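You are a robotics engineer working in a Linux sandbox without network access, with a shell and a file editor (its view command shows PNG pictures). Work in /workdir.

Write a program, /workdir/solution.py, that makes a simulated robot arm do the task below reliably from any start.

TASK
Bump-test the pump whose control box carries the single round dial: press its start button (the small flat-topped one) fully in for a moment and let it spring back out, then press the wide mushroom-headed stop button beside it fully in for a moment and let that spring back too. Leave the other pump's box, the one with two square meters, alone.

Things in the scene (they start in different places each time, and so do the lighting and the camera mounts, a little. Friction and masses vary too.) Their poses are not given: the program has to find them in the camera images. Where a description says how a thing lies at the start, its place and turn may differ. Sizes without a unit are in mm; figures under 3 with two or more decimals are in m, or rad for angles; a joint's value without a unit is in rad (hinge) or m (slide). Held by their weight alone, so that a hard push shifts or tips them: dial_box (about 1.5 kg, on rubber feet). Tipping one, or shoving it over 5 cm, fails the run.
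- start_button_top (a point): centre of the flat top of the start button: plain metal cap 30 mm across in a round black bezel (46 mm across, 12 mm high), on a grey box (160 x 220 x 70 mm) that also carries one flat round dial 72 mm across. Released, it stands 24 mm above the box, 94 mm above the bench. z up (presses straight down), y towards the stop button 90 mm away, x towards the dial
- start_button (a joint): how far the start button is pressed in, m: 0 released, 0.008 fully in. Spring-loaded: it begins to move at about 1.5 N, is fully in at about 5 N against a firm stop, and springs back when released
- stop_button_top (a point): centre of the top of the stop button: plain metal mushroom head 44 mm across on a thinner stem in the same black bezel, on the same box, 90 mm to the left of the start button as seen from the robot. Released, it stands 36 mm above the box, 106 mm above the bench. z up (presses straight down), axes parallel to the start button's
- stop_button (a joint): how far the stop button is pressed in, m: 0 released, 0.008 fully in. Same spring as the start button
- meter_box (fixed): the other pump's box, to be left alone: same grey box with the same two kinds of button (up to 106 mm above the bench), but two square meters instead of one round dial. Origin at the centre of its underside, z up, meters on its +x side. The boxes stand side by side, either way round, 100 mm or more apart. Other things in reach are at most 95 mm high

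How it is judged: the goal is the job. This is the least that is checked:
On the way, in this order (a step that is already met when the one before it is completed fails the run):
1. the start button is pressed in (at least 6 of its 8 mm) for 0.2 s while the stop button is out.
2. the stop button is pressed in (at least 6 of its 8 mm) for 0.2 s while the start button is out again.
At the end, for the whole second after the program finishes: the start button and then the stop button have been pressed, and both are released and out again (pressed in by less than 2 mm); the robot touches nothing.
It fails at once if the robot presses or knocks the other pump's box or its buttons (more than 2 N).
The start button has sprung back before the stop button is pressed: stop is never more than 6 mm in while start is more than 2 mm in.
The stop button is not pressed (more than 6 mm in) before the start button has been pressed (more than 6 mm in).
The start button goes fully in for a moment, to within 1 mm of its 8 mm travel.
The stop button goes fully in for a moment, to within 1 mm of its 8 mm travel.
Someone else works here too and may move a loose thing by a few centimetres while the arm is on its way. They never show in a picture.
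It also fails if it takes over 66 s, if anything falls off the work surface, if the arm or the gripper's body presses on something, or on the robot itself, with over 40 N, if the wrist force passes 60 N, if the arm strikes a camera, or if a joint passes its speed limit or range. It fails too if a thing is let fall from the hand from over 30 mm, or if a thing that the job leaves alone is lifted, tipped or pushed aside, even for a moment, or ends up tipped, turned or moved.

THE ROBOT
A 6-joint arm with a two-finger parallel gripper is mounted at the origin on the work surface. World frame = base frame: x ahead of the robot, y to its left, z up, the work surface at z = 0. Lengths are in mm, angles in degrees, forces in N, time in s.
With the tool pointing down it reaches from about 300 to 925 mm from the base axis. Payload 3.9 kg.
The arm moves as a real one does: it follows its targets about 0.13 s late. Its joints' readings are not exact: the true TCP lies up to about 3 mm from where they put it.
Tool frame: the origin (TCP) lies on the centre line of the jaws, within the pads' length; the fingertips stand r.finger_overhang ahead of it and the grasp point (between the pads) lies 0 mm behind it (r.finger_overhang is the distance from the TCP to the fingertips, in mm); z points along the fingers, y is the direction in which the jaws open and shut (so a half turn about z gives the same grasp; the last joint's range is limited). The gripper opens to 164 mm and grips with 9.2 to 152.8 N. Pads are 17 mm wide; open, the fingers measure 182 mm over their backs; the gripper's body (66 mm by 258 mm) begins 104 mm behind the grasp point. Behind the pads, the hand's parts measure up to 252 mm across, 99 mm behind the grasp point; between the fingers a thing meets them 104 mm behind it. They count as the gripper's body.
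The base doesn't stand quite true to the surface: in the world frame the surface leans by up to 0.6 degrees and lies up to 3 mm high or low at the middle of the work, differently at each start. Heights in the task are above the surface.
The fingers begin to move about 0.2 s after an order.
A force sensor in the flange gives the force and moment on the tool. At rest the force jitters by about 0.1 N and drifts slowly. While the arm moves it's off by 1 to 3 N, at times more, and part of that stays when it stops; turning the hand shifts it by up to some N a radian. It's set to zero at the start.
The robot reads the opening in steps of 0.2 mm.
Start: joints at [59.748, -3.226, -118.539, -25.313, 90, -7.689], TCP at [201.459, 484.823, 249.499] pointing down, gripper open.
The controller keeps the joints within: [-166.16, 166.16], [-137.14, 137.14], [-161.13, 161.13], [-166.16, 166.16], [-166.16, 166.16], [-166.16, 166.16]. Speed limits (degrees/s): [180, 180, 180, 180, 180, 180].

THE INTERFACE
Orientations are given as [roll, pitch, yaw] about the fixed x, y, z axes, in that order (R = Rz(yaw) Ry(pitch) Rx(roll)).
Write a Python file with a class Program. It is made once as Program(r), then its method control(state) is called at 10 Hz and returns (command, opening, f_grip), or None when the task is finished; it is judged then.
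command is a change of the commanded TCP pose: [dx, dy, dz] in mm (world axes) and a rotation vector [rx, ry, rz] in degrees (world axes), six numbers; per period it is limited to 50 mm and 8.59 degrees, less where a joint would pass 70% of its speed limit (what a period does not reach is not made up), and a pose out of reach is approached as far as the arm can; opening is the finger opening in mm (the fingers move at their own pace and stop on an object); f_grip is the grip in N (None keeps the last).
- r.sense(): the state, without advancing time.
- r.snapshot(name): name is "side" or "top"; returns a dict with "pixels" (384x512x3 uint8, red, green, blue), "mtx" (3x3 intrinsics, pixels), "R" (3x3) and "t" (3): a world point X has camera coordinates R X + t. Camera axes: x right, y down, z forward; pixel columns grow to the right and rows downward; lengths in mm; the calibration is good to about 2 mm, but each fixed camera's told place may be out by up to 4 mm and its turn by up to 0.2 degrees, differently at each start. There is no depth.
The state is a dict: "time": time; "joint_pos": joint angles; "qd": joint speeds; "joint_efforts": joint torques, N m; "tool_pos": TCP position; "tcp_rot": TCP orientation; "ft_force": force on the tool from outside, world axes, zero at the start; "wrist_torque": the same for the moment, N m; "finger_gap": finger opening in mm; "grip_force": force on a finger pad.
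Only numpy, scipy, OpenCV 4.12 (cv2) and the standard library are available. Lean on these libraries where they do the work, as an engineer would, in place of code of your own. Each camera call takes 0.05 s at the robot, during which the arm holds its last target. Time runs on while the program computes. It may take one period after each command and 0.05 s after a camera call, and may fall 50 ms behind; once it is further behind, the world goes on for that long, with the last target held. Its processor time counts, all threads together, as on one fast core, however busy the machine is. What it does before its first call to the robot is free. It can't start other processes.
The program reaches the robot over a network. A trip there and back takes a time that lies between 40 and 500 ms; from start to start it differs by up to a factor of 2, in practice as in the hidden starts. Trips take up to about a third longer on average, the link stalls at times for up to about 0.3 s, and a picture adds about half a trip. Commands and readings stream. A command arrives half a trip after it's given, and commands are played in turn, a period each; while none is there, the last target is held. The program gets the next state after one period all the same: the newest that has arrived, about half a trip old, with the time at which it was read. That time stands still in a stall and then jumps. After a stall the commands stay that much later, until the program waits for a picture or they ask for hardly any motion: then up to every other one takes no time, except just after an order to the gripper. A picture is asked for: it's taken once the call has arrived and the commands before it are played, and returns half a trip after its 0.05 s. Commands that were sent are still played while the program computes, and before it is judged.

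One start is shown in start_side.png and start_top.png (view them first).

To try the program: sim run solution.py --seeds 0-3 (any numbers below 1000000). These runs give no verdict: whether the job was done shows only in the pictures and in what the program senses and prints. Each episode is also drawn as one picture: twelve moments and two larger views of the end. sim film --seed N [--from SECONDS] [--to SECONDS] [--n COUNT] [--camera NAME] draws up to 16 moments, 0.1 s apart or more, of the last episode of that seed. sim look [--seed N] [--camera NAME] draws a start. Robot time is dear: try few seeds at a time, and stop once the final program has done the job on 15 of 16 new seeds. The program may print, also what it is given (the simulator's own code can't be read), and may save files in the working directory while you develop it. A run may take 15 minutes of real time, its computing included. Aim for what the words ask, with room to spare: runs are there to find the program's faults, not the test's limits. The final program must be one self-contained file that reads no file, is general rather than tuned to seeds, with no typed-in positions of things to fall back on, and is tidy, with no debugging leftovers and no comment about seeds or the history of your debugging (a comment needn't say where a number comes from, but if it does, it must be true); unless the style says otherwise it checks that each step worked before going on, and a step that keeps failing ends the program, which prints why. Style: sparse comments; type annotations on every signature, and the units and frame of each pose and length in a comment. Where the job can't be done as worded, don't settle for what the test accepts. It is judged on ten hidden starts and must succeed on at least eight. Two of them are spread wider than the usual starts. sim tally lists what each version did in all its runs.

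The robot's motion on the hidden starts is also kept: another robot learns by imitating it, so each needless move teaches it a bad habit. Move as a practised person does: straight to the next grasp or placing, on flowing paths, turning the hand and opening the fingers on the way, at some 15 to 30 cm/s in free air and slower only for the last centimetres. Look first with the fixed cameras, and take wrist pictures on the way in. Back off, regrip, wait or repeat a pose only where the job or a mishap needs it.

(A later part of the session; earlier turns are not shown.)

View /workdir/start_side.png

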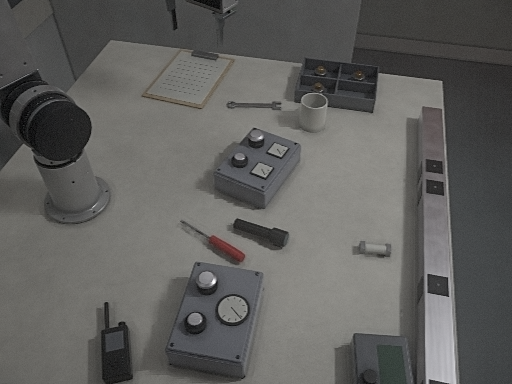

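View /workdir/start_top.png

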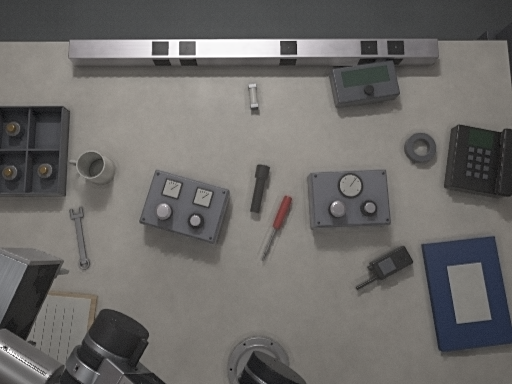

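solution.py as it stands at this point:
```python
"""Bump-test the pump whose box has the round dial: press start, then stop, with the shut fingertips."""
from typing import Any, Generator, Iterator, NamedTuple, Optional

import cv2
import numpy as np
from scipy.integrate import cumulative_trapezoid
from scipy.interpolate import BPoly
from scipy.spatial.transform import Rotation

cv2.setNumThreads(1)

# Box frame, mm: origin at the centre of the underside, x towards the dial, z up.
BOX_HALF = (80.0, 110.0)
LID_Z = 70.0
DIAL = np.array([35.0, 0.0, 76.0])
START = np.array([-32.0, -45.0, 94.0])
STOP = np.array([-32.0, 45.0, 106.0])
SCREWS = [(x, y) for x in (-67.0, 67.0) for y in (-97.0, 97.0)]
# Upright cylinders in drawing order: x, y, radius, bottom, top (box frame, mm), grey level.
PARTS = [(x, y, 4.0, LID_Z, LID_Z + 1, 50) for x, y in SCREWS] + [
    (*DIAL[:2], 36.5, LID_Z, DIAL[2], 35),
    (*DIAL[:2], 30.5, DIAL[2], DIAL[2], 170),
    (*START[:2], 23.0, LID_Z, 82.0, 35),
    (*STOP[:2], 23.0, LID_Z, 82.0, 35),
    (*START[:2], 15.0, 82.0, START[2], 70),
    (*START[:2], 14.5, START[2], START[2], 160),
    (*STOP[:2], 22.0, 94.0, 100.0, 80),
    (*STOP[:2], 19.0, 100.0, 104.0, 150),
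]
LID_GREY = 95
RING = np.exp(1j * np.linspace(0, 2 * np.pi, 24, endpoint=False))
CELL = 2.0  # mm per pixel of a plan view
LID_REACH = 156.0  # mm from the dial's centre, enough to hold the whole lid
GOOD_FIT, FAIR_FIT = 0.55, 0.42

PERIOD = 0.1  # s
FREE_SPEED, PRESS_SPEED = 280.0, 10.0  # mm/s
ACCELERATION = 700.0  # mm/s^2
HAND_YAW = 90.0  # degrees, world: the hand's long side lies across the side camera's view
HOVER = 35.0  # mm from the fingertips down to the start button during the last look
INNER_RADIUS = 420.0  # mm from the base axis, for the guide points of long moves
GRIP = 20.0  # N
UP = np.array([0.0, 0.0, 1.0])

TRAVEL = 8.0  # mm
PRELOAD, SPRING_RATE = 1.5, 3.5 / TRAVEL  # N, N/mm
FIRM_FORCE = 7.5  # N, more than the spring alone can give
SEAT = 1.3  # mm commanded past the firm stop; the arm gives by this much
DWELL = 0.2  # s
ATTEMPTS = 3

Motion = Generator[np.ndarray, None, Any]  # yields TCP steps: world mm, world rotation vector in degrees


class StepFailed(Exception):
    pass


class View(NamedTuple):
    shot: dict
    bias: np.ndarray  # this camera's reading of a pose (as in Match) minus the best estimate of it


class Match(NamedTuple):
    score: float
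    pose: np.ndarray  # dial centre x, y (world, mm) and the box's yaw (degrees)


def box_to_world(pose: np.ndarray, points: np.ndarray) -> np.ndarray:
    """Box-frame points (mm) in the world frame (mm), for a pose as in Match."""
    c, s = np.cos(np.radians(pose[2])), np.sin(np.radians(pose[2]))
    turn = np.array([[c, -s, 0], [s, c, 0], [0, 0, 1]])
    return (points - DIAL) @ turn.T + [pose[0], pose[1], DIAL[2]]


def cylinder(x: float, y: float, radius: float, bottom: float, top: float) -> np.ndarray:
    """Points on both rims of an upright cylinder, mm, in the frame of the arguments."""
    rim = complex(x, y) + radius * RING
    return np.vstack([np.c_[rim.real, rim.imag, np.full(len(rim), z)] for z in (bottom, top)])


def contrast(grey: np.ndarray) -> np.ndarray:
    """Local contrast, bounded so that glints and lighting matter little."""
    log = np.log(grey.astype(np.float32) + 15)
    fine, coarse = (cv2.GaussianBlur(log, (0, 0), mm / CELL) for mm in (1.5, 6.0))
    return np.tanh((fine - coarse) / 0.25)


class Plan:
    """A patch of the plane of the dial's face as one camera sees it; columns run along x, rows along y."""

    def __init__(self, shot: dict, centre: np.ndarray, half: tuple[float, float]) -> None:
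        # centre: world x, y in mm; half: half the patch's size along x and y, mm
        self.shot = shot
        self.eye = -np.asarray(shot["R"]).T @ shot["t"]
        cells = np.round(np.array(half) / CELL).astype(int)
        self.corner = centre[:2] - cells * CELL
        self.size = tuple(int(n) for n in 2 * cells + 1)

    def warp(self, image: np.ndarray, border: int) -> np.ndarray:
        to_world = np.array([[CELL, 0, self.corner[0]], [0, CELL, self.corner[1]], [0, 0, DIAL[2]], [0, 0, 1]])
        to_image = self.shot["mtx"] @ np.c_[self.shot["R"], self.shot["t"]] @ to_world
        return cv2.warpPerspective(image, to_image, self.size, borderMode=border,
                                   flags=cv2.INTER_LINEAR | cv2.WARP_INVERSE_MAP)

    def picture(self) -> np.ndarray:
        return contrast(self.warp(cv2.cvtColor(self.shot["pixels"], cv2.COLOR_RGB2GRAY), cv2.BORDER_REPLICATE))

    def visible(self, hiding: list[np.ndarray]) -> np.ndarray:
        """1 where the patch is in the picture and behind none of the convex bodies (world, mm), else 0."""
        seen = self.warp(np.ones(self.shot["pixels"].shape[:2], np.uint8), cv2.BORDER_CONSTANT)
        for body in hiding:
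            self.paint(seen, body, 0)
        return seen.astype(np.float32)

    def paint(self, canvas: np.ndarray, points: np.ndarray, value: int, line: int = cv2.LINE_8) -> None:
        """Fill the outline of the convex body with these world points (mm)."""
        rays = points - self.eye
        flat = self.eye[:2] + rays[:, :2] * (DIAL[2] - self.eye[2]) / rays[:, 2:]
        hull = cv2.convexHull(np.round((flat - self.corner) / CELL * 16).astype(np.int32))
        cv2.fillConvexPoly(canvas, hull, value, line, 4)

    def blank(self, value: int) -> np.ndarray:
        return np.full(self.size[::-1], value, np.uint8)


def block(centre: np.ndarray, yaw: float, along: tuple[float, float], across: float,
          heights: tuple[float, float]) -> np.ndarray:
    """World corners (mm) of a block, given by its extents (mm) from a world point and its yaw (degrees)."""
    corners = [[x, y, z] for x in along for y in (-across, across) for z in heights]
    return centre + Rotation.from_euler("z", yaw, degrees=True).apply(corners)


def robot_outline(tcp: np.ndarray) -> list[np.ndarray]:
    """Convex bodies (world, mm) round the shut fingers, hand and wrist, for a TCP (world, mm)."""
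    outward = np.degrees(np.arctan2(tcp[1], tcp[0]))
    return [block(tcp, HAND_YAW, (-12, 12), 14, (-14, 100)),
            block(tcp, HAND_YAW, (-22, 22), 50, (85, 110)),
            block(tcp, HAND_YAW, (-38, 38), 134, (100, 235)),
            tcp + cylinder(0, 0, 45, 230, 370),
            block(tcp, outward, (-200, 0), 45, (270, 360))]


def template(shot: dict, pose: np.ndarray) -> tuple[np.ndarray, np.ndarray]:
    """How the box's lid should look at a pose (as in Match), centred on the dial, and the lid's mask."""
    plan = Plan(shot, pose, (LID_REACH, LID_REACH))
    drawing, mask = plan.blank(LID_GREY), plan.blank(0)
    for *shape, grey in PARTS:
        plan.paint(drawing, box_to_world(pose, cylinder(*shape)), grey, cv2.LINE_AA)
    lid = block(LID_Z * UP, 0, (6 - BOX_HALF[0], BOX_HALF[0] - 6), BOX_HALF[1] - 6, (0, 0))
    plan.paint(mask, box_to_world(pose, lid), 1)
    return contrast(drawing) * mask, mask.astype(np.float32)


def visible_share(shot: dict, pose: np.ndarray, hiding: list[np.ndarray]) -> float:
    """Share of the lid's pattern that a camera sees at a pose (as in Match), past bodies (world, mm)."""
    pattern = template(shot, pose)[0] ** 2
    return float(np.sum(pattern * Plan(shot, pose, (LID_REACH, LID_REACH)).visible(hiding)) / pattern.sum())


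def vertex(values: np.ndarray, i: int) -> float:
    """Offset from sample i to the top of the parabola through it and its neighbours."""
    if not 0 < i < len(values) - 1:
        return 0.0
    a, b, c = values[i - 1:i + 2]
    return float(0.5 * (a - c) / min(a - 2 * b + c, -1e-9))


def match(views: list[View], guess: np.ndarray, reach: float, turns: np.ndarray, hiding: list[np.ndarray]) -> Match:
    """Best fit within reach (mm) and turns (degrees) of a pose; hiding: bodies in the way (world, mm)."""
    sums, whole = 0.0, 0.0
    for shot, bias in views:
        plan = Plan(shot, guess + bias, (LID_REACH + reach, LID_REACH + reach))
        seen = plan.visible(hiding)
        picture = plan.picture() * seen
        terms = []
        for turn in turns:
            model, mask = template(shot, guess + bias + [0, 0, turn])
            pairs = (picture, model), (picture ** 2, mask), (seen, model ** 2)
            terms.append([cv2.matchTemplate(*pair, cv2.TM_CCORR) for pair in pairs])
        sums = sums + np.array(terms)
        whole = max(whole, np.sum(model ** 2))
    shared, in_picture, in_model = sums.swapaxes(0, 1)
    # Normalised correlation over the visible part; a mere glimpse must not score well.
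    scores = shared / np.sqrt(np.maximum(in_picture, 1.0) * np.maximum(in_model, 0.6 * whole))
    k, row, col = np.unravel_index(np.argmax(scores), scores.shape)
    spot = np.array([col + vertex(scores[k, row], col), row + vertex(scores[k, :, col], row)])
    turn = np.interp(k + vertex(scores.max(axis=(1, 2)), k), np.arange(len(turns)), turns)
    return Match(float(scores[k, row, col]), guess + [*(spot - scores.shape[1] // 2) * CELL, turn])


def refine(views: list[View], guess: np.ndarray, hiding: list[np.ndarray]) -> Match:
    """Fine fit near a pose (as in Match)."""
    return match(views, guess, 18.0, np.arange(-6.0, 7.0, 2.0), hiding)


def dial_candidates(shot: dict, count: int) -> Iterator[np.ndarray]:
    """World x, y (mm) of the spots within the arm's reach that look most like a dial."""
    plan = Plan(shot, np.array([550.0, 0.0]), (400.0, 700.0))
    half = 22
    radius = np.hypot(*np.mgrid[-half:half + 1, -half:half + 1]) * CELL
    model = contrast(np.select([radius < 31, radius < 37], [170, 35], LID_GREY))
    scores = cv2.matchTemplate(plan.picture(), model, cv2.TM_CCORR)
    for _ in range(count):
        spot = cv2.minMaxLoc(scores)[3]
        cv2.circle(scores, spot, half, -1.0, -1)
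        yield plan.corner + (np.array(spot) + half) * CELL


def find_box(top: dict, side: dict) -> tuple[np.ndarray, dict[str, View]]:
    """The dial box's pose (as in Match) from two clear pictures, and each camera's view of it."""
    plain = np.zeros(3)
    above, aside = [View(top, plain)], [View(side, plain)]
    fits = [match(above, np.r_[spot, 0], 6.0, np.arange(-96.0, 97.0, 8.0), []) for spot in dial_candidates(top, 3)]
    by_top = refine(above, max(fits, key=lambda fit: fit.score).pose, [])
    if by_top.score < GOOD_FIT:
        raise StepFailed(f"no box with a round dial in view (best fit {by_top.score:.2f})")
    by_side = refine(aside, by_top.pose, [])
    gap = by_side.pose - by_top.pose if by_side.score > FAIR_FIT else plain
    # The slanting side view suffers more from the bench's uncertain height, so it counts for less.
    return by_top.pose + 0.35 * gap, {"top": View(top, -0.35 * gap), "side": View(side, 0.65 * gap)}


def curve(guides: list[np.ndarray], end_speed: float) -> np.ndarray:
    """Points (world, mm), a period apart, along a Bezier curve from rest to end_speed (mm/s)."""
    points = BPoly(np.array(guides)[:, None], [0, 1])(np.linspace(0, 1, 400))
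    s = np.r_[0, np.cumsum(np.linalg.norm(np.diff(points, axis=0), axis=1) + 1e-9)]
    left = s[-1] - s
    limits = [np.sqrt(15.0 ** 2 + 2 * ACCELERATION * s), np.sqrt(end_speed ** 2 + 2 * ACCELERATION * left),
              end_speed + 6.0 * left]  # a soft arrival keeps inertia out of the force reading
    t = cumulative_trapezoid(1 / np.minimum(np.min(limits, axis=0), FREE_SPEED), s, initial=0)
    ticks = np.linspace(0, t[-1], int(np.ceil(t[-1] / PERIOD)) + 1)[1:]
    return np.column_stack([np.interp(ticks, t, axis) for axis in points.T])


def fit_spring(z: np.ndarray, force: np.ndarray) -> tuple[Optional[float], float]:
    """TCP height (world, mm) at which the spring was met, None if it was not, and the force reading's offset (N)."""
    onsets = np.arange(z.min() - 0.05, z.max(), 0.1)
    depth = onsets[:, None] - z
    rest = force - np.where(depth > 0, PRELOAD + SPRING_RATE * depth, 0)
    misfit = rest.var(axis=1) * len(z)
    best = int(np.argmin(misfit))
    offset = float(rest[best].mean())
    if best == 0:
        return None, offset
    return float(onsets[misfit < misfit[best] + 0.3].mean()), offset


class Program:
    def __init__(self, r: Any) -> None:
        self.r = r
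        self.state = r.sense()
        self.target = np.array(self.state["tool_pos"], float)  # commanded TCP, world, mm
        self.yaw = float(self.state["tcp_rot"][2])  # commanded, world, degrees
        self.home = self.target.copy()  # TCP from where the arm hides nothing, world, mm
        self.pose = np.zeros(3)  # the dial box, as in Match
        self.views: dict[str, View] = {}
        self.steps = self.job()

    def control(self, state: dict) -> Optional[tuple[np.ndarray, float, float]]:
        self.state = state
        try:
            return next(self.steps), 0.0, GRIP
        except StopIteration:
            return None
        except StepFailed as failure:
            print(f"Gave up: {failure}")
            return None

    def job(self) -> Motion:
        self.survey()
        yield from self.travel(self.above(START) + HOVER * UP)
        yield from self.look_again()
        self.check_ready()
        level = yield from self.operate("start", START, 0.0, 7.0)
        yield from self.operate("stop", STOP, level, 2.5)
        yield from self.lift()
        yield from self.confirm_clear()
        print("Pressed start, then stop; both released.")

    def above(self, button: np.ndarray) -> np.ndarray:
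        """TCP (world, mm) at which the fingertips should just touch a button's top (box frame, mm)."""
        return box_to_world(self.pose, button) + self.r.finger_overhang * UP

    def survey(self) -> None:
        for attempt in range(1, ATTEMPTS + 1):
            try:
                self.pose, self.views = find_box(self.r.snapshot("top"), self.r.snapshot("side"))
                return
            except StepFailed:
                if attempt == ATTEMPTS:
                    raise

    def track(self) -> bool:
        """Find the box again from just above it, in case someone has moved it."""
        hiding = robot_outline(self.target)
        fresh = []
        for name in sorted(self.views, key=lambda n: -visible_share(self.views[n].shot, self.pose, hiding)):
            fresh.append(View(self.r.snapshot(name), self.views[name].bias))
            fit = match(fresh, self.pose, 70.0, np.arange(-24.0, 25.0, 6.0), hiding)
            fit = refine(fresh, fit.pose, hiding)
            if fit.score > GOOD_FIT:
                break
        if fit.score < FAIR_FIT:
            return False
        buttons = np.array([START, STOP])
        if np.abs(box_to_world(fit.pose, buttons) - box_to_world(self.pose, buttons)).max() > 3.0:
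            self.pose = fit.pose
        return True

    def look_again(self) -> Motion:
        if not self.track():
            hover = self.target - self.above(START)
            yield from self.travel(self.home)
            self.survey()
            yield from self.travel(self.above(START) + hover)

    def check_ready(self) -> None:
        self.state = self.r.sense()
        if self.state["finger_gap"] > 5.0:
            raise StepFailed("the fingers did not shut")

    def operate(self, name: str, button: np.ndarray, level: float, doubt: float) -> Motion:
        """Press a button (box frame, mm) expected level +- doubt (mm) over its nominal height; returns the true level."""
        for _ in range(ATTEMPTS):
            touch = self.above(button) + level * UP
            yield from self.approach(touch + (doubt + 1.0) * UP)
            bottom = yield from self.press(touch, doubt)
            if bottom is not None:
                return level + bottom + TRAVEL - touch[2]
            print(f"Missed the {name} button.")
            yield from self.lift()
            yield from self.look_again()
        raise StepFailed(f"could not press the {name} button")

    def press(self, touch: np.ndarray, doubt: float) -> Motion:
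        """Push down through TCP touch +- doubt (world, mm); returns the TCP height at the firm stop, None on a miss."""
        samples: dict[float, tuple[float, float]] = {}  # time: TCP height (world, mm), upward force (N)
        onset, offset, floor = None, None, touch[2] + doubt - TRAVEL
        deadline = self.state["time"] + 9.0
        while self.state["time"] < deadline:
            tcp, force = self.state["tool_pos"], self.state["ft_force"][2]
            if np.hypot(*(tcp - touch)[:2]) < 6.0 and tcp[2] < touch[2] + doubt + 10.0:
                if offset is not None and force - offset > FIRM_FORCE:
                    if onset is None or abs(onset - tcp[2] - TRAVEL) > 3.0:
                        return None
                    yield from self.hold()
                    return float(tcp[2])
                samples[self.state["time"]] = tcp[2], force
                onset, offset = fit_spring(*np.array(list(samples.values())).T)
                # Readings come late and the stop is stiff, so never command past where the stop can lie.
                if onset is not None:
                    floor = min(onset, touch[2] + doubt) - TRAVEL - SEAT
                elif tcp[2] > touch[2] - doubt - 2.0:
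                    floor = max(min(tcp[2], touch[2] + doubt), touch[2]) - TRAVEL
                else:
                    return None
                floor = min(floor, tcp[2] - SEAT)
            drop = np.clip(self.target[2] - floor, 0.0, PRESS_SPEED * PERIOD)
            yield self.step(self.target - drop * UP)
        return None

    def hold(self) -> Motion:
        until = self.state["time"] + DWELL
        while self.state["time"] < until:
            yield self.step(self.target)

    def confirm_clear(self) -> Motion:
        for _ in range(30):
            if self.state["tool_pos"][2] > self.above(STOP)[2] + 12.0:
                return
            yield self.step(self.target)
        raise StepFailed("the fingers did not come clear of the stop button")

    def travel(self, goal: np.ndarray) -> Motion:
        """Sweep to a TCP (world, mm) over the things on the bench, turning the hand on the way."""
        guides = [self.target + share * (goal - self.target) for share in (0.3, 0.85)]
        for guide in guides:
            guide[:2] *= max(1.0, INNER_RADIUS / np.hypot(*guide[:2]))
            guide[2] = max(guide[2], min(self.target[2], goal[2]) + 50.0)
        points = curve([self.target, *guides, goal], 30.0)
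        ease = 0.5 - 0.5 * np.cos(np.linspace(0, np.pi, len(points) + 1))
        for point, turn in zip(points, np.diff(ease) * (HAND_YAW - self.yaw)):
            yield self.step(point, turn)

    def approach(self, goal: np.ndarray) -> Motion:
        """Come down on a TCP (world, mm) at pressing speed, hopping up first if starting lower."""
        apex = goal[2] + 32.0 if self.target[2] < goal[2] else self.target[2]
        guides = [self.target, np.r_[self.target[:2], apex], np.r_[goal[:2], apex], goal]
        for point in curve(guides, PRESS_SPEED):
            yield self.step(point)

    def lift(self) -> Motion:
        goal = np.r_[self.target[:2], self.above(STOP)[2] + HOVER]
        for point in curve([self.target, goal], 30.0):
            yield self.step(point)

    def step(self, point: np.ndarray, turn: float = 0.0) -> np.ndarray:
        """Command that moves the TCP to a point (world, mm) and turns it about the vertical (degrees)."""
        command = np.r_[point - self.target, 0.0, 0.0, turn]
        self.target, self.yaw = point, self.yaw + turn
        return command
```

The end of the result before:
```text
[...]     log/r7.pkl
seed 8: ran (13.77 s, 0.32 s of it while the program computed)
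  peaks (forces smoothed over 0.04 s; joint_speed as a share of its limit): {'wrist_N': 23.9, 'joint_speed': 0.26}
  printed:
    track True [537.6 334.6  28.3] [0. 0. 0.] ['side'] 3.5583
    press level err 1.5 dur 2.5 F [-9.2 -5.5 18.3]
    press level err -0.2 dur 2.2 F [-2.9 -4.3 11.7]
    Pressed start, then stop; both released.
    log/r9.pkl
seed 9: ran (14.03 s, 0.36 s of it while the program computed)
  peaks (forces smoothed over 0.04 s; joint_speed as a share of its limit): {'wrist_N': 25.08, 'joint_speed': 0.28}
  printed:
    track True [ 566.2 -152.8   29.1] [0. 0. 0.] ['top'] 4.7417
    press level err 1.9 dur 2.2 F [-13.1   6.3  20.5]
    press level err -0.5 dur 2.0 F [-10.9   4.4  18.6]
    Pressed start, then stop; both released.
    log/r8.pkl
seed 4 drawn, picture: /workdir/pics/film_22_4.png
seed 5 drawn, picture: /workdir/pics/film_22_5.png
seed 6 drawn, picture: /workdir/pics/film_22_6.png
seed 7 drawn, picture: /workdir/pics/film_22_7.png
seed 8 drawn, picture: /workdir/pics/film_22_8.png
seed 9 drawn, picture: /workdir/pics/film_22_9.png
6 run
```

```bash
cd /workdir; cat > show.py <<'E'
import pickle,numpy as np,sys
np.set_printoptions(suppress=True,linewidth=200,precision=1)
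for i in sys.argv[1:]:
    L,P=pickle.load(open(f'log/r{i}.pkl','rb'));print('run',i)
    for k,l in enumerate(L):
        if l[3]<150: print(k,'%.2f cz %.1f z %.1f'%(l[0],l[3],l[6]),(l[4:6]-l[1:3]),l[7:])
E
python3 show.py 4 8
```

View /workdir/pics/film_22_4.png

```text
run 4
15 2.74 cz 147.1 z 196.4 [-79.9 101.1] [-1.1  0.7 -0.2]
16 2.83 cz 142.7 z 189.9 [-68.2  86.6] [-1.1 -0.   1.3]
17 2.93 cz 140.0 z 182.0 [-53.4  68.3] [-2.   0.5 -0.1]
18 3.02 cz 135.7 z 173.9 [-38.4  49.7] [-2.1  0.4  0.1]
19 3.71 cz 126.5 z 140.5 [0.1 0.3] [-2.4  0.3  0.1]
20 3.83 cz 120.1 z 140.4 [0.1 0.3] [-2.4  0.4  0.3]
21 3.92 cz 116.4 z 140.3 [0.1 0.2] [-2.3  0.6  0. ]
22 4.02 cz 114.2 z 140.1 [0.1 0.2] [-2.2  0.4  0.5]
23 4.12 cz 113.0 z 137.7 [0.3 0.3] [-2.2  0.6  1.4]
24 4.22 cz 112.0 z 131.1 [0.2 0.2] [-1.8  0.6  0.5]
25 4.33 cz 111.0 z 123.3 [-0.1  0.1] [-2.3  0.5  0. ]
26 4.42 cz 110.0 z 118.7 [-0.2  0.1] [-2.4  0.3 -0.3]
27 4.53 cz 109.0 z 115.5 [-0.1  0.1] [-2.2 -0.2  0.4]
28 4.62 cz 108.0 z 114.0 [0.1 0.1] [-2.3  0.   0.5]
29 4.72 cz 107.0 z 112.9 [0.1 0.1] [-2.3  0.2  0.2]
30 4.83 cz 106.0 z 111.9 [0.1 0.2] [-2.3  0.6  0.3]
31 4.92 cz 105.0 z 111.0 [0.1 0.2] [-2.3  0.4  0.1]
32 4.98 cz 104.0 z 110.4 [0.1 0.1] [-2.5  0.1  0. ]
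33 5.12 cz 103.0 z 109.0 [0.1 0.1] [-3.1 -0.1  1.9]
34 5.21 cz 102.0 z 108.2 [0.2 0.2] [-3.6  0.2  2.5]
35 5.30 cz 101.0 z 107.2 [0.1 0.1] [-3.8  0.4  3. ]
36 5.42 cz 100.6 z 106.1 [0.1 0.1] [-4.3  0.4  3.6]
37 5.52 cz 100.6 z 105.2 [0.1 0.2] [-4.1  0.5  4.5]
38 5.62 cz 100.6 z 104.1 [0.1 0.1] [-4.1  0.1  4.6]
39 5.69 cz 100.6 z 103.4 [0.1 0.2] [-4.5  0.5  5.2]
40 5.83 cz 100.6 z 102.1 [0.1 0.1] [-5.6  0.1  6.7]
41 5.87 cz 100.6 z 101.9 [0.2 0.2] [-11.9  -1.8  17.1]
42 6.00 cz 100.6 z 101.6 [0.4 0.3] [-21.1  -4.7  30.7]
43 6.11 cz 104.8 z 101.6 [0.5 0.1] [-22.3  -4.9  32.3]
44 6.17 cz 115.1 z 101.6 [ 1.2 -1.9] [-21.8  -4.7  32. ]
45 6.33 cz 129.3 z 101.6 [ 3.8 -9.7] [-22.1  -5.   31.8]
46 6.41 cz 142.1 z 101.6 [  9.8 -27.3] [-22.4  -4.5  32. ]
47 6.52 cz 146.9 z 101.6 [ 18.  -51.1] [-21.9  -4.9  31.8]
48 6.62 cz 143.7 z 102.1 [ 24.  -69.9] [-4.5  0.3  8.9]
49 6.72 cz 137.8 z 106.3 [ 27.  -79.6] [ 1.3 -0.5  1.9]
50 6.80 cz 132.4 z 113.3 [ 26.8 -81.6] [-1.7 -0.4 -1.4]
51 6.91 cz 128.8 z 126.6 [ 24.2 -73.8] [-1.7 -2.  -0.6]
52 7.01 cz 126.6 z 137.9 [ 19.4 -57.5] [-2.3 -0.6  1.6]
53 7.12 cz 125.4 z 143.4 [ 12.1 -35.3] [-2.3  1.1  1.6]
54 7.21 cz 124.4 z 141.8 [  6.2 -19.7] [-2.3  1.   0.4]
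55 7.33 cz 123.4 z 136.6 [ 2.3 -7.6] [-2.9  1.5  0.1]
56 7.42 cz 122.4 z 133.0 [ 1.6 -2.9] [-1.8  1.3  0.4]
57 7.53 cz 121.4 z 129.1 [ 0.7 -0.9] [-1.9  0.2 -0.2]
58 7.62 cz 120.4 z 127.1 [ 0.4 -0.3] [-2.1  0.1  0.2]
59 7.71 cz 119.4 z 125.8 [ 0.3 -0.1] [-1.8  1.   0.6]
60 7.83 cz 118.4 z 124.5 [0.2 0. ] [-1.8  0.4  0.5]
61 7.92 cz 117.4 z 123.6 [0.2 0.1] [-2.3  0.4  0.3]
62 8.03 cz 116.4 z 122.4 [0.1 0.1] [-2.3  0.3  0.8]
63 8.07 cz 115.4 z 122.1 [0.2 0.2] [-2.9 -0.2  1.7]
64 8.22 cz 114.4 z 120.5 [0.1 0.2] [-2.8 -0.3  2.5]
65 8.31 cz 113.4 z 119.7 [0.2 0.2] [-2.9 -0.5  2.7]
66 8.42 cz 112.9 z 118.6 [0.2 0.2] [-3.  -0.1  3.2]
67 8.51 cz 112.9 z 117.7 [0.2 0.2] [-3.3 -0.3  3.6]
68 8.62 cz 112.9 z 116.5 [0.1 0.1] [-3.3 -0.3  4.5]
69 8.71 cz 112.9 z 115.7 [0.2 0.2] [-3.3 -0.1  5.2]
70 8.82 cz 112.9 z 114.5 [0.2 0.2] [-3.5 -0.3  5. ]
71 8.92 cz 112.9 z 114.0 [0.3 0.3] [-7.8 -2.7 13.3]
72 8.98 cz 112.9 z 113.8 [0.4 0.4] [-10.8  -4.1  18.1]
73 9.12 cz 117.6 z 113.8 [0.5 0.4] [-11.4  -5.4  19.5]
74 9.22 cz 128.8 z 113.8 [0.5 0.4] [-11.5  -5.2  19.5]
75 9.32 cz 141.1 z 113.8 [0.5 0.4] [-11.9  -5.6  19.7]
76 9.43 cz 148.1 z 113.8 [0.4 0.4] [-11.6  -5.3  19.6]
run 8
29 4.35 cz 148.3 z 182.2 [-69.8 157.8] [ 0.1  1.7 -0.1]
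30 4.45 cz 144.1 z 178.2 [-64.  144.1] [ 0.4  1.5 -0.5]
31 4.55 cz 141.5 z 174.0 [-55.8 125.3] [0.2 1.4 0.5]
32 4.65 cz 140.0 z 169.3 [-46.4 103.8] [ 0.1  1.6 -0.3]
33 4.74 cz 135.7 z 164.6 [-36.4  81. ] [ 0.2  0.4 -0.4]
34 5.53 cz 126.5 z 140.3 [0.  0.3] [-0.1  1.  -0.3]
35 5.62 cz 120.1 z 140.2 [0.1 0.3] [-0.1  1.  -0. ]
36 5.70 cz 116.4 z 140.2 [0.1 0.2] [ 0.1  1.5 -0.4]
37 5.84 cz 114.2 z 140.2 [0.1 0.2] [ 0.1  1.1 -0.5]
38 5.94 cz 113.0 z 139.8 [ 0.6 -0.1] [-0.4  1.6 -0.2]
39 6.03 cz 112.0 z 137.8 [ 1.1 -0.5] [0.1 1.6 1.1]
40 6.13 cz 111.0 z 131.5 [ 0.9 -0.3] [0.1 1.2 0. ]
41 6.21 cz 110.0 z 125.8 [ 0.4 -0.1] [ 0.4  1.4 -0.9]
42 6.34 cz 109.0 z 118.5 [0.1 0.1] [-0.4  1.  -0.9]
43 6.45 cz 108.0 z 115.4 [0.1 0.2] [ 0.2  1.1 -0.6]
44 6.52 cz 107.0 z 114.3 [0.2 0.1] [ 0.7  1.5 -0.4]
45 6.62 cz 106.0 z 112.9 [0.2 0.1] [-0.3  1.5  0. ]
46 6.74 cz 105.0 z 111.7 [0.2 0.1] [-0.1  1.1 -0.2]
47 6.82 cz 104.0 z 110.9 [0.2 0.1] [-0.2  1.4  0.1]
48 6.95 cz 103.0 z 109.6 [0.1 0.1] [-0.   0.7 -0.1]
49 7.06 cz 102.0 z 108.5 [0.1 0.1] [-0.1  0.6  0. ]
50 7.15 cz 101.0 z 107.5 [0.1 0. ] [-0.1  0.6 -0.4]
51 7.25 cz 100.0 z 106.6 [0.1 0. ] [-1.2  1.3  0.9]
52 7.34 cz 99.0 z 105.7 [0.1 0. ] [-1.2  1.2  2. ]
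53 7.44 cz 98.0 z 104.7 [0.1 0.1] [-1.9  1.5  2.1]
54 7.54 cz 97.8 z 103.8 [0.1 0. ] [-2.   1.3  2.7]
55 7.65 cz 97.8 z 102.7 [0.1 0. ] [-2.2  1.2  3.3]
56 7.73 cz 97.8 z 101.9 [0.1 0. ] [-1.8  1.3  3.9]
57 7.86 cz 97.7 z 100.6 [0.1 0. ] [-2.7  1.2  3.6]
58 7.92 cz 97.7 z 99.9 [0.1 0. ] [-2.8  1.3  4.1]
59 8.04 cz 97.7 z 98.9 [ 0.2 -0. ] [-6.3  2.6 10.9]
60 8.12 cz 97.7 z 98.8 [ 0.3 -0.1] [-11.7   5.4  18.2]
61 8.26 cz 102.0 z 98.7 [ 0.4 -0.3] [-13.1   6.3  20.5]
62 8.35 cz 112.2 z 98.7 [ 1.4 -2.1] [-13.6   6.2  20.4]
63 8.44 cz 126.5 z 98.7 [ 5.4 -9.3] [-13.4   6.4  20.3]
64 8.54 cz 139.1 z 98.7 [ 14.5 -25.6] [-13.4   6.2  20.4]
65 8.63 cz 143.9 z 98.7 [ 26.8 -47.6] [-13.5   6.7  20.4]
66 8.74 cz 140.7 z 98.7 [ 36.4 -64.8] [-13.4   6.7  20.3]
67 8.85 cz 134.8 z 99.8 [ 40.9 -73.5] [ 3.4 -1.7  2.3]
68 8.94 cz 129.4 z 105.1 [ 41.9 -76.4] [ 1.9 -1.  -0.4]
69 9.06 cz 125.8 z 117.7 [ 39.1 -72.1] [ 0.3 -1.  -2.2]
70 9.15 cz 123.6 z 130.7 [ 34.7 -62.6] [ 1.1 -0.6  1. ]
71 9.25 cz 122.4 z 139.8 [ 25.3 -45. ] [-0.3  0.3  1.4]
72 9.32 cz 121.4 z 141.7 [ 18.2 -32.3] [-0.2  1.5  0.4]
73 9.45 cz 120.4 z 137.7 [  6.9 -12.6] [-1.2  1.9 -0.2]
74 9.53 cz 119.4 z 133.4 [ 3.2 -6. ] [-0.7  1.4 -0.8]
75 9.64 cz 118.4 z 129.1 [ 1.2 -2.1] [-0.6  1.4 -0.1]
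76 9.75 cz 117.4 z 125.6 [ 0.4 -0.6] [-0.2  1.2 -0. ]
77 9.85 cz 116.4 z 123.7 [ 0.2 -0.2] [0.3 0.8 0.2]
78 9.95 cz 115.4 z 122.3 [ 0.1 -0.1] [ 0.4  1.  -0.3]
79 10.03 cz 114.4 z 121.5 [ 0.2 -0. ] [ 0.   1.2 -0.8]
80 10.15 cz 113.4 z 120.2 [0.1 0.1] [-0.4  0.7 -0.4]
81 10.25 cz 112.4 z 119.2 [0.1 0.1] [-0.   1.1 -0.1]
82 10.34 cz 111.4 z 118.3 [0.2 0.1] [-0.8  1.3  1.4]
83 10.44 cz 110.4 z 117.3 [0.2 0.1] [-0.8  1.3  1.8]
84 10.53 cz 109.4 z 116.5 [0.2 0.1] [-1.1  1.2  1.7]
85 10.59 cz 109.4 z 115.8 [0.2 0.1] [-1.5  1.1  2.5]
86 10.72 cz 109.4 z 114.6 [0.2 0.1] [-1.5  1.2  3. ]
87 10.83 cz 109.4 z 113.4 [0.2 0.1] [-1.5  1.4  3.7]
88 10.93 cz 109.4 z 112.5 [0.2 0.1] [-1.6  1.2  4.1]
89 10.99 cz 109.4 z 111.8 [0.2 0.1] [-1.6  1.4  4.2]
90 11.16 cz 109.4 z 110.4 [0.3 0. ] [-6.1  2.4 11.5]
91 11.24 cz 109.4 z 110.2 [ 0.4 -0.1] [-9.8  4.2 17.3]
92 11.36 cz 113.1 z 110.2 [ 0.5 -0.1] [-10.9   4.4  18.6]
93 11.45 cz 121.7 z 110.1 [ 0.4 -0.1] [-10.7   4.7  18.5]
94 11.55 cz 134.3 z 110.2 [ 0.5 -0. ] [-10.6   4.6  18.6]
95 11.65 cz 143.3 z 110.2 [ 0.5 -0. ] [-10.8   4.6  18.7]
96 11.75 cz 148.7 z 110.2 [ 0.5 -0.1] [-10.8   4.7  18.6]
```

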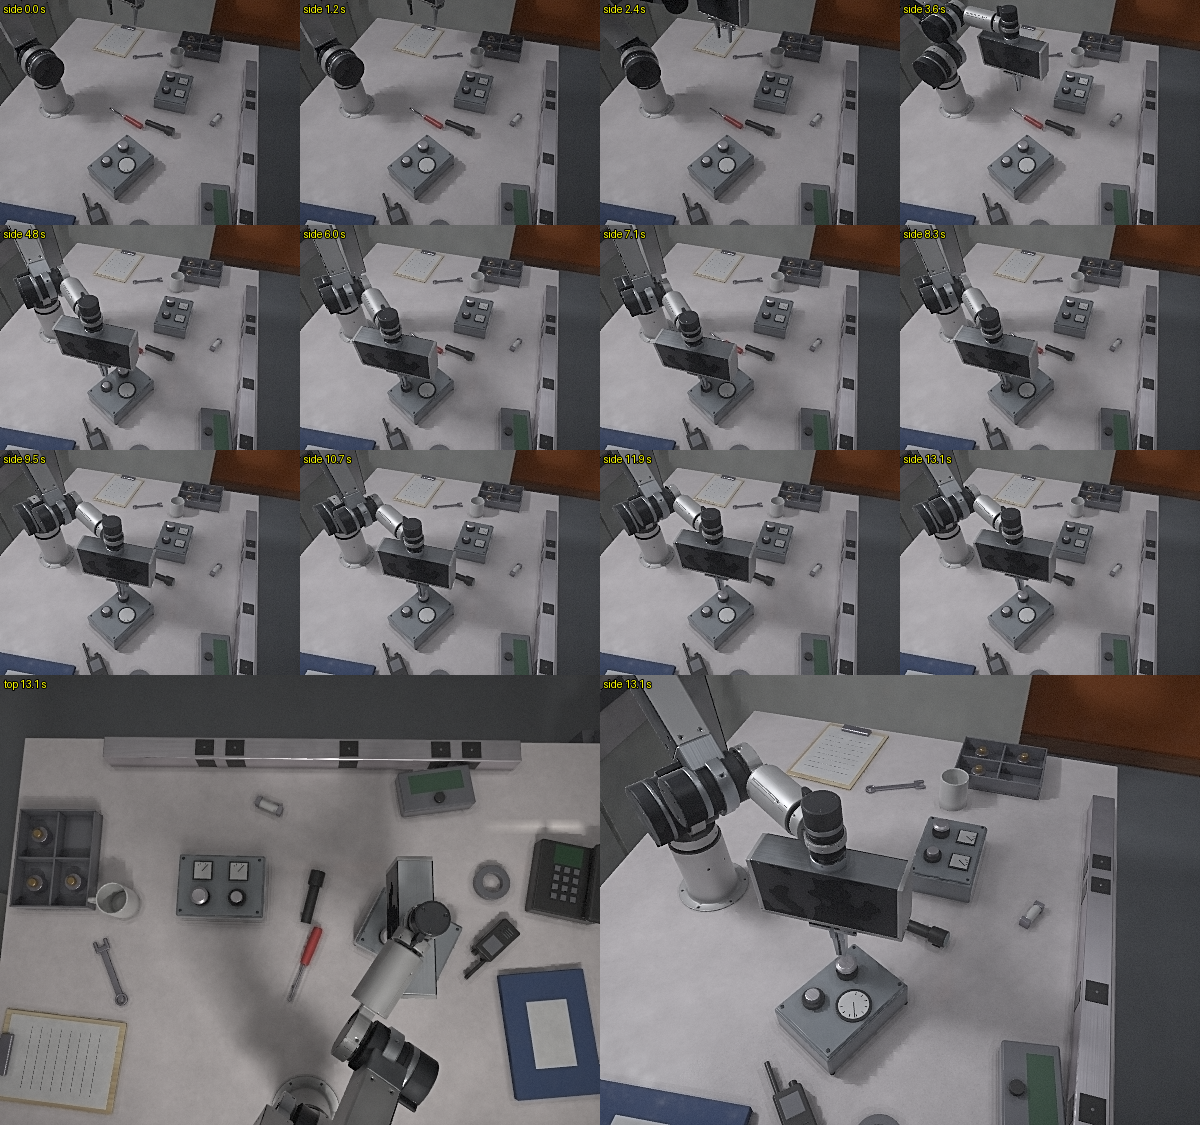

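```bash
cd /workdir; python3 - <<'E'
import pickle
for i in range(4,10):
    L,P=pickle.load(open(f'log/r{i}.pkl','rb'));print(L[0,:7].round(2),L[1,:7].round(2))
s=open('solution.py').read()
s=s.replace("SEAT = 1.3","SEAT = 0.9").replace('START, 0.0, 7.0','START, 1.5, 8.0').replace("STOP, level, 2.5","STOP, level, 3.5").replace("doubt - 2.0","doubt - 1.0")
open('solution.py','w').write(s)
E
cat > inj.txt <<'E'

Mid=Program
class Program(Mid):
    n=0
    def survey(s):
        super().survey();s.true=s.pose.copy()
        g=np.random.default_rng(int(s.pose[0]*10));a=g.uniform(0,6.28);s.d=np.array([np.cos(a),np.sin(a),0])
        if s.n==0: s.pose=s.pose+40*s.d+[0,0,8]
    def track(s):
        ok=super().track();s.n+=1;print('  err vs first look',s.pose-s.true)
        if s.n==1 and MISS: s.pose=s.pose+27*s.d
        return ok
E
(cat solution.py wrap.txt inj.txt; echo MISS=1) > dev.py; sim run dev.py --seeds 10-13 | grep -v drawn
```

```text
[  0.   203.97 481.51 248.14 201.41 484.69 249.36] [  1.33 210.72 473.13 245.08 201.39 484.7  249.39]
[  0.   202.84 481.76 248.82 201.37 484.69 249.33] [  1.26 207.27 472.66 247.29 201.38 484.71 249.41]
[  0.   203.96 481.68 247.94 201.24 484.49 249.05] [  1.75 211.16 474.25 245.13 201.21 484.46 249.02]
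[  0.   202.81 482.23 248.98 201.4  484.7  249.34] [  1.43 207.41 474.05 247.81 201.41 484.71 249.39]
[  0.   202.86 481.95 248.93 201.37 484.7  249.37] [  1.52 207.53 473.24 247.55 201.37 484.73 249.43]
[  0.   204.27 482.18 247.89 201.22 484.45 248.99] [  1.78 212.3  476.24 245.1  201.26 484.48 249.07]
seed 10: ran (23.52 s, 0.33 s of it while the program computed)
  peaks (forces smoothed over 0.04 s; joint_speed as a share of its limit): {'wrist_N': 15.92, 'joint_speed': 0.27}
  printed:
    track True [ 633.8 -245.    -0.3] [-10.2  38.6  -8.1] ['top'] 5.2
      err vs first look [ 0.  -0.  -0.1]
    press level err None dur 5.7 F [ 0.  -1.3  0.5]
    Missed the start button.
    track True [ 630.6 -232.4   -8.4] [-6.9 26.   0. ] ['top'] 13.1667
      err vs first look [-0.  -0.1 -0.1]
    press level err 0.8 dur 2.6 F [-8.6  3.3 13.5]
    press level err -0.1 dur 2.3 F [-5.   0.7  9.6]
    Pressed start, then stop; both released.
    log/r11.pkl
seed 11: ran (28.63 s, 0.33 s of it while the program computed)
  peaks (forces smoothed over 0.04 s; joint_speed as a share of its limit): {'wrist_N': 11.23, 'joint_speed': 0.27}
  printed:
    track True [576.3  83.4 -39.3] [-38.8   8.2  -7.5] ['side'] 3.9
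      err vs first look [0.5 0.3 0.5]
    press level err -3.1 dur 5.4 F [-1.1 -0.3  7.8]
    press level err None dur 9.1 F [ 0.2 -0.7  7.7]
    Missed the stop button.
    track True [564.   86.3 -46.8] [-26.8   5.   -0.2] ['side'] 21.7583
      err vs first look [0.2 0.1 0.3]
    press level err 0.3 dur 2.4 F [-2.4 -1.7  9. ]
    Pressed start, then stop; both released.
    log/r13.pkl
seed 12: ran (15.82 s, 0.3 s of it while the program computed)
  peaks (forces smoothed over 0.04 s; joint_speed as a share of its limit): {'wrist_N': 13.68, 'joint_speed': 0.31}
  printed:
    track True [ 516.4 -250.4   -8.2] [-30.7  26.   -8.2] ['top'] 4.8333
      err vs first look [-0.1  0.2 -0.2]
    press level err 2.2 dur 3.3 F [-2.1  1.  10.1]
    press level err -1.2 dur 2.4 F [-4.6  2.1 11.8]
    Pressed start, then stop; both released.
    log/r10.pkl
seed 13: ran (21.97 s, 0.62 s of it while the program computed)
  peaks (forces smoothed over 0.04 s; joint_speed as a share of its limit): {'wrist_N': 18.19, 'joint_speed': 0.3}
  printed:
    track True [511.3  62.6 -14.6] [40.  -0.9 -8. ] ['side', 'top'] 3.5583
      err vs first look [ 0. -0. -0.]
    press level err None dur 4.7 F [ 0.8 -0.9  0.4]
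    Missed the start button.
    track True [524.3  62.3 -22.7] [26.9 -1.   0. ] ['side', 'top'] 10.8083
      err vs first look [-0.1 -0.4  0. ]
    press level err 0.6 dur 2.7 F [-9.7  0.1 15.5]
    press level err -0.2 dur 2.7 F [-4.1 -1.8 10.1]
    Pressed start, then stop; both released.
    log/r12.pkl
4 run
```

```bash
cd /workdir; python3 show.py 13 | sed -n 10,175p
```

```bash
cd /workdir; sim film --seed 11 --from 6 --to 12 --n 6 --camera side
```

```text
28 5.37 cz 116.6 z 140.7 [ 10.8 -13. ] [0.8 0.3 0.5]
29 5.47 cz 115.5 z 140.6 [ 10.9 -13. ] [ 0.7 -0.6  0. ]
30 5.56 cz 114.5 z 140.4 [ 10.3 -11.4] [ 1.9 -1.   0.9]
31 5.66 cz 113.5 z 137.4 [ 6.9 -7.2] [ 1.2 -0.1  0.9]
32 5.77 cz 112.5 z 130.6 [ 3.1 -2.7] [ 0.5 -0.6  0.3]
33 5.86 cz 111.5 z 125.1 [ 1.2 -0.9] [ 1.1 -0.6  0.4]
34 5.97 cz 110.5 z 120.7 [0.5 0. ] [ 1.1 -0.2  0.1]
35 6.07 cz 109.5 z 118.4 [0.4 0.3] [ 1.  -0.2  0.8]
36 6.12 cz 108.5 z 117.5 [0.3 0.3] [ 0.7 -0.3  0.4]
37 6.25 cz 107.5 z 115.9 [0.3 0.4] [ 0.9 -0.1  0.6]
38 6.38 cz 106.5 z 114.7 [0.3 0.4] [ 0.5 -0.4  0.5]
39 6.40 cz 106.5 z 114.5 [0.3 0.4] [ 1.  -0.3  0.6]
40 6.50 cz 105.7 z 113.7 [0.3 0.4] [0.7 0.1 0.6]
41 6.67 cz 104.7 z 112.0 [0.2 0.4] [0.8 0.2 0.4]
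42 6.78 cz 103.7 z 111.0 [0.2 0.4] [0.8 0.3 0.3]
43 6.87 cz 102.7 z 110.1 [0.3 0.4] [0.7 0.2 0.2]
44 6.94 cz 101.7 z 109.3 [0.2 0.4] [1.4 0.2 0.2]
45 7.08 cz 100.7 z 108.0 [0.2 0.4] [1.1 0.4 0.5]
46 7.16 cz 99.7 z 107.4 [0.2 0.4] [ 0.5 -0.1  0.6]
47 7.27 cz 99.0 z 107.0 [0.3 0.4] [0.9 0.3 0.6]
48 7.38 cz 98.5 z 106.1 [0.2 0.4] [ 0.9 -0.   0.3]
49 7.45 cz 98.5 z 105.5 [0.3 0.4] [0.8 0.  0.8]
50 7.58 cz 98.5 z 104.2 [0.3 0.4] [ 0.7 -0.3  0.6]
51 7.67 cz 97.5 z 103.4 [0.3 0.4] [ 0.1 -0.1  2.3]
52 7.78 cz 96.5 z 102.3 [0.3 0.4] [ 0.1 -0.6  2.8]
53 7.86 cz 95.5 z 101.5 [0.4 0.4] [ 0.5 -0.3  2.3]
54 7.97 cz 94.9 z 100.4 [0.3 0.4] [-0.3 -0.1  3.3]
55 8.06 cz 94.8 z 99.8 [0.4 0.4] [-0.  -0.2  3.5]
56 8.18 cz 94.8 z 99.3 [0.3 0.4] [ 0.7 -0.4  3.8]
57 8.28 cz 94.8 z 99.2 [0.3 0.4] [ 0.5 -0.4  3.9]
58 8.37 cz 94.8 z 98.9 [0.3 0.4] [ 0.3 -0.4  4.2]
59 8.47 cz 94.7 z 98.1 [0.4 0.4] [ 0.1 -0.2  4. ]
60 8.57 cz 94.7 z 97.2 [0.4 0.4] [-0.1 -0.1  4.5]
61 8.65 cz 94.7 z 96.4 [0.3 0.4] [0.  0.  4.6]
62 8.74 cz 94.7 z 95.9 [0.4 0.4] [-0.2  0.2  4.9]
63 8.86 cz 94.6 z 95.6 [0.4 0.3] [-0.1 -0.2  5.2]
64 8.96 cz 94.6 z 95.6 [0.4 0.3] [-0.2 -0.1  5.5]
65 9.07 cz 94.6 z 95.6 [0.4 0.4] [-0.4 -0.1  5.8]
66 9.17 cz 94.6 z 95.5 [0.4 0.3] [-0.3 -0.1  6.1]
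67 9.28 cz 94.6 z 95.5 [0.4 0.4] [-0.4 -0.4  6.3]
68 9.38 cz 94.6 z 95.5 [0.4 0.3] [-0.4 -0.1  6.2]
69 9.47 cz 94.6 z 95.5 [0.4 0.3] [-0.7 -0.2  6.4]
70 9.57 cz 94.6 z 95.5 [0.4 0.3] [-0.8 -0.   6.6]
71 9.64 cz 94.5 z 95.4 [0.4 0.4] [-0.7 -0.   7.1]
72 9.78 cz 94.5 z 95.4 [0.4 0.4] [-0.8  0.1  7.1]
73 9.87 cz 94.5 z 95.4 [0.4 0.4] [-0.6  0.1  7.1]
74 9.94 cz 94.5 z 95.5 [0.4 0.4] [-1.   0.   7.2]
75 10.06 cz 94.5 z 95.4 [0.4 0.3] [-0.9 -0.   6.9]
76 10.18 cz 94.5 z 95.4 [0.4 0.4] [-1.2 -0.1  7.7]
77 10.27 cz 94.5 z 95.4 [0.5 0.4] [-1.  -0.2  7.6]
78 10.36 cz 94.5 z 95.4 [0.5 0.4] [-1.1 -0.2  8. ]
79 10.43 cz 94.5 z 95.4 [0.5 0.4] [-1.4  0.   7.7]
80 10.56 cz 94.5 z 95.4 [0.5 0.3] [-1.  -0.1  7.8]
81 10.68 cz 94.5 z 95.4 [0.4 0.4] [-1.   0.1  8.3]
82 10.77 cz 94.5 z 95.4 [0.5 0.3] [-1.2  0.   8. ]
83 10.87 cz 94.5 z 95.4 [0.5 0.3] [-1.3 -0.1  8. ]
84 10.92 cz 98.8 z 95.4 [0.3 0.2] [-1.1 -0.3  7.8]
85 11.00 cz 109.0 z 95.4 [-1.1 -1.1] [-1.2 -0.2  8.2]
86 11.15 cz 123.4 z 95.4 [-7.1 -6.7] [-1.3 -0.   8.1]
87 11.28 cz 136.3 z 95.4 [-20.6 -19.4] [-1.3 -0.3  8.1]
88 11.36 cz 141.4 z 95.4 [-39.  -36.6] [-1.3  0.1  8. ]
89 11.45 cz 138.3 z 95.4 [-53.4 -50.2] [-1.  -0.2  8.1]
90 11.53 cz 132.3 z 95.4 [-61.  -57.2] [-1.  -0.   7.8]
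91 11.62 cz 127.0 z 95.4 [-64.  -60.1] [-0.1  0.1  6.9]
92 11.78 cz 123.3 z 101.0 [-65.2 -60.8] [ 3.1 -1.7  2. ]
93 11.88 cz 121.1 z 110.3 [-63.7 -58.7] [-0.2 -1.7 -1.2]
94 11.97 cz 119.9 z 123.2 [-55.8 -51.7] [-0.6 -0.9  0.2]
95 12.05 cz 118.9 z 132.2 [-45.7 -42.6] [-0.8 -0.9  1.4]
96 12.16 cz 117.9 z 139.0 [-28.  -26.6] [0.8 0.2 3. ]
97 12.25 cz 116.9 z 137.9 [-15.7 -14.9] [2.2 0.7 1.5]
98 12.31 cz 115.9 z 135.0 [-10.6  -9.5] [2.1 0.1 0.1]
99 12.47 cz 114.9 z 127.1 [-2.9 -2.1] [ 1.5  0.1 -0.1]
100 12.56 cz 113.9 z 124.0 [-1.3 -0.7] [ 0.9 -0.1  0.2]
101 12.66 cz 112.9 z 122.1 [-0.2 -0.1] [ 0.5  0.1 -0.4]
102 12.77 cz 111.9 z 121.1 [0.8 0.2] [ 1.2 -0.4  0.1]
103 12.87 cz 110.9 z 120.2 [1.  0.4] [ 1.  -0.3  0.5]
104 12.93 cz 110.9 z 119.3 [0.8 0.3] [0.6 0.1 0.4]
105 13.06 cz 109.9 z 117.8 [0.5 0.3] [1.  0.4 0.4]
106 13.11 cz 109.3 z 117.3 [0.5 0.4] [1.  0.2 0.8]
107 13.26 cz 108.3 z 115.6 [0.3 0.3] [ 0.7 -0.1  0.4]
108 13.37 cz 107.3 z 114.6 [0.4 0.3] [-0.  -0.1  1.8]
109 13.47 cz 106.3 z 113.6 [0.4 0.4] [0.2 0.1 2.3]
110 13.57 cz 106.2 z 112.7 [0.4 0.4] [ 0.  -0.4  2.8]
111 13.64 cz 106.0 z 112.1 [0.4 0.4] [ 0.3 -0.5  2.6]
112 13.78 cz 106.0 z 111.5 [0.4 0.4] [ 0.3 -0.5  3.2]
113 13.87 cz 106.0 z 110.8 [0.4 0.4] [ 0.1 -0.4  3.3]
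114 13.97 cz 106.0 z 110.0 [0.4 0.4] [ 0.9 -0.6  3.9]
115 14.05 cz 106.0 z 109.3 [0.4 0.4] [ 0.2 -0.4  4.3]
116 14.17 cz 106.0 z 108.2 [0.4 0.4] [ 0.4 -0.8  4.8]
117 14.28 cz 106.0 z 107.3 [0.4 0.3] [ 1.  -0.3  5.3]
118 14.37 cz 106.0 z 107.0 [0.4 0.3] [ 1.  -0.5  5.4]
119 14.47 cz 106.0 z 106.9 [0.4 0.3] [ 0.3 -0.5  6.3]
120 14.52 cz 106.0 z 106.9 [0.4 0.4] [ 0.5 -0.4  6.2]
121 14.60 cz 106.0 z 106.9 [0.5 0.4] [ 0.3 -0.7  6.6]
122 14.78 cz 105.9 z 106.8 [0.4 0.4] [ 0.2 -0.8  7. ]
123 14.87 cz 105.9 z 106.8 [0.4 0.4] [ 0.2 -0.5  6.9]
124 14.97 cz 105.9 z 106.8 [0.5 0.4] [ 0.4 -0.8  7.3]
125 15.07 cz 105.9 z 106.9 [0.5 0.4] [ 0.4 -0.6  7.1]
126 15.16 cz 105.9 z 106.8 [0.5 0.4] [-0.  -0.7  7.4]
127 15.27 cz 105.9 z 106.8 [0.4 0.3] [ 0.1 -0.3  7.2]
128 15.36 cz 105.9 z 106.8 [0.4 0.4] [ 0.1 -0.7  7.1]
129 15.47 cz 105.9 z 106.8 [0.5 0.4] [-0.2 -0.8  7.3]
130 15.57 cz 105.9 z 106.8 [0.5 0.4] [-0.3 -0.8  7.6]
131 15.66 cz 105.9 z 106.8 [0.5 0.4] [-0.2 -0.8  7.8]
132 15.76 cz 105.9 z 106.8 [0.5 0.4] [-0.2 -0.9  7.6]
133 15.83 cz 105.9 z 106.8 [0.5 0.4] [-0.2 -0.7  7.7]
134 15.97 cz 105.9 z 106.8 [0.5 0.4] [-0.2 -0.7  7.7]
135 16.07 cz 105.9 z 106.8 [0.5 0.4] [-0.4 -0.6  7.6]
136 16.17 cz 105.9 z 106.8 [0.5 0.4] [-0.3 -0.7  7.6]
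137 16.20 cz 105.9 z 106.8 [0.5 0.4] [-0.1 -0.8  7.6]
138 16.35 cz 105.9 z 106.8 [0.5 0.4] [-0.2 -0.5  7.8]
139 16.44 cz 105.9 z 106.9 [0.5 0.4] [-0.2 -0.8  7.6]
140 16.55 cz 105.9 z 106.9 [0.5 0.4] [-0.2 -0.7  7.7]
141 16.65 cz 105.9 z 106.8 [0.5 0.4] [-0.2 -0.8  7.4]
142 16.76 cz 105.9 z 106.8 [0.5 0.4] [-0.7 -0.7  7.6]
143 16.88 cz 105.9 z 106.8 [0.5 0.3] [-0.2 -0.9  7.4]
144 16.98 cz 105.9 z 106.8 [0.5 0.4] [-0.1 -0.6  7.5]
145 17.07 cz 105.9 z 106.8 [0.5 0.4] [-0.3 -0.9  7.8]
146 17.17 cz 105.9 z 106.8 [0.5 0.4] [-0.2 -1.   7.7]
147 17.26 cz 105.9 z 106.8 [0.5 0.4] [-0.2 -0.5  7.7]
148 17.35 cz 105.9 z 106.8 [0.5 0.4] [-0.4 -0.8  7.6]
149 17.48 cz 105.9 z 106.8 [0.5 0.3] [-0.1 -0.7  7.8]
150 17.56 cz 105.9 z 106.8 [0.5 0.4] [-0.3 -0.9  7.3]
151 17.65 cz 105.9 z 106.8 [0.5 0.3] [ 0.  -0.6  7.7]
152 17.77 cz 105.9 z 106.8 [0.5 0.4] [-0.6 -0.6  7.6]
153 17.88 cz 105.9 z 106.8 [0.5 0.3] [-0.1 -0.6  7.6]
154 17.93 cz 105.9 z 106.8 [0.5 0.4] [-0.1 -0.6  7.7]
155 18.07 cz 105.9 z 106.8 [0.5 0.4] [-0.1 -0.7  7.6]
156 18.12 cz 105.9 z 106.8 [0.5 0.4] [-0.2 -0.4  7.4]
157 18.20 cz 105.9 z 106.8 [0.5 0.4] [ 0.1 -0.9  7.5]
158 18.36 cz 105.9 z 106.8 [0.5 0.4] [ 0.3 -0.7  7.8]
159 18.46 cz 105.9 z 106.8 [0.5 0.4] [ 0.1 -0.6  7.5]
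160 18.57 cz 105.9 z 106.8 [0.5 0.4] [ 0.  -0.7  7.5]
161 18.67 cz 105.9 z 106.8 [0.5 0.4] [ 0.1 -0.7  7.5]
162 18.74 cz 105.9 z 106.8 [0.5 0.3] [-0.  -0.6  7.4]
163 18.84 cz 105.9 z 106.8 [0.5 0.4] [ 0.  -0.6  7.6]
164 18.97 cz 105.9 z 106.8 [0.5 0.4] [ 0.1 -0.6  7.7]
165 19.06 cz 105.9 z 106.8 [0.5 0.3] [-0.  -0.8  7.5]
166 19.16 cz 105.9 z 106.8 [0.5 0.4] [-0.1 -0.5  7.4]
167 19.22 cz 105.9 z 106.8 [0.5 0.4] [ 0.1 -0.8  7.6]
168 19.38 cz 105.9 z 106.8 [0.5 0.4] [-0.1 -0.7  7.6]
169 19.47 cz 105.9 z 106.8 [0.5 0.4] [ 0.1 -0.3  7.5]
170 19.54 cz 105.9 z 106.8 [0.5 0.3] [ 0.1 -0.7  7.7]
171 19.63 cz 105.9 z 106.8 [0.5 0.4] [ 0.1 -0.5  7.5]
172 19.77 cz 105.9 z 106.8 [0.5 0.4] [ 0.1 -0.8  7.5]
173 19.86 cz 105.9 z 106.8 [0.5 0.4] [-0.1 -0.9  7.6]
174 19.91 cz 105.9 z 106.8 [0.5 0.4] [ 0.3 -0.7  7.6]
175 20.07 cz 105.9 z 106.8 [0.5 0.4] [ 0.2 -0.9  7.7]
176 20.18 cz 105.9 z 106.8 [0.5 0.4] [-0.  -0.9  7.7]
177 20.23 cz 105.9 z 106.8 [0.5 0.4] [ 0.1 -0.8  7.6]
178 20.34 cz 105.9 z 106.8 [0.5 0.4] [ 0.1 -0.6  7.5]
179 20.40 cz 105.9 z 106.8 [0.5 0.3] [ 0.1 -1.   7.6]
180 20.57 cz 105.9 z 106.8 [0.5 0.4] [ 0.  -1.1  7.5]
181 20.66 cz 105.9 z 106.8 [0.5 0.4] [-0.  -0.8  7.7]
182 20.77 cz 105.9 z 106.8 [0.5 0.4] [-0.1 -0.8  7.6]
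183 20.88 cz 105.9 z 106.8 [0.5 0.4] [-0.  -0.7  7.7]
184 20.98 cz 105.9 z 106.8 [0.5 0.4] [-0.2 -0.7  7.4]
185 21.04 cz 105.9 z 106.8 [0.5 0.3] [ 0.1 -0.8  7.5]
186 21.15 cz 109.8 z 106.8 [0.5 0.3] [ 0.2 -0.7  7.7]
187 21.27 cz 119.1 z 106.8 [0.5 0.3] [ 0.1 -0.6  7.9]
188 21.38 cz 132.9 z 106.8 [0.5 0.4] [-0.3 -0.8  7.3]
189 21.43 cz 142.7 z 106.8 [0.5 0.4] [-0.1 -0.7  7.8]
190 21.57 cz 148.6 z 106.8 [0.5 0.4] [ 0.2 -0.8  7.4]
193 22.74 cz 146.6 z 152.3 [15.3 -2.6] [ 0.9 -0.1 -0.2]
194 22.86 cz 135.7 z 152.4 [23.8 -4.2] [ 1.4 -0.1 -0.2]
195 22.96 cz 128.0 z 152.5 [26.  -4.6] [ 1.2 -0.3 -0.1]
```

```text
picture: /workdir/pics/part_0_11.png
```

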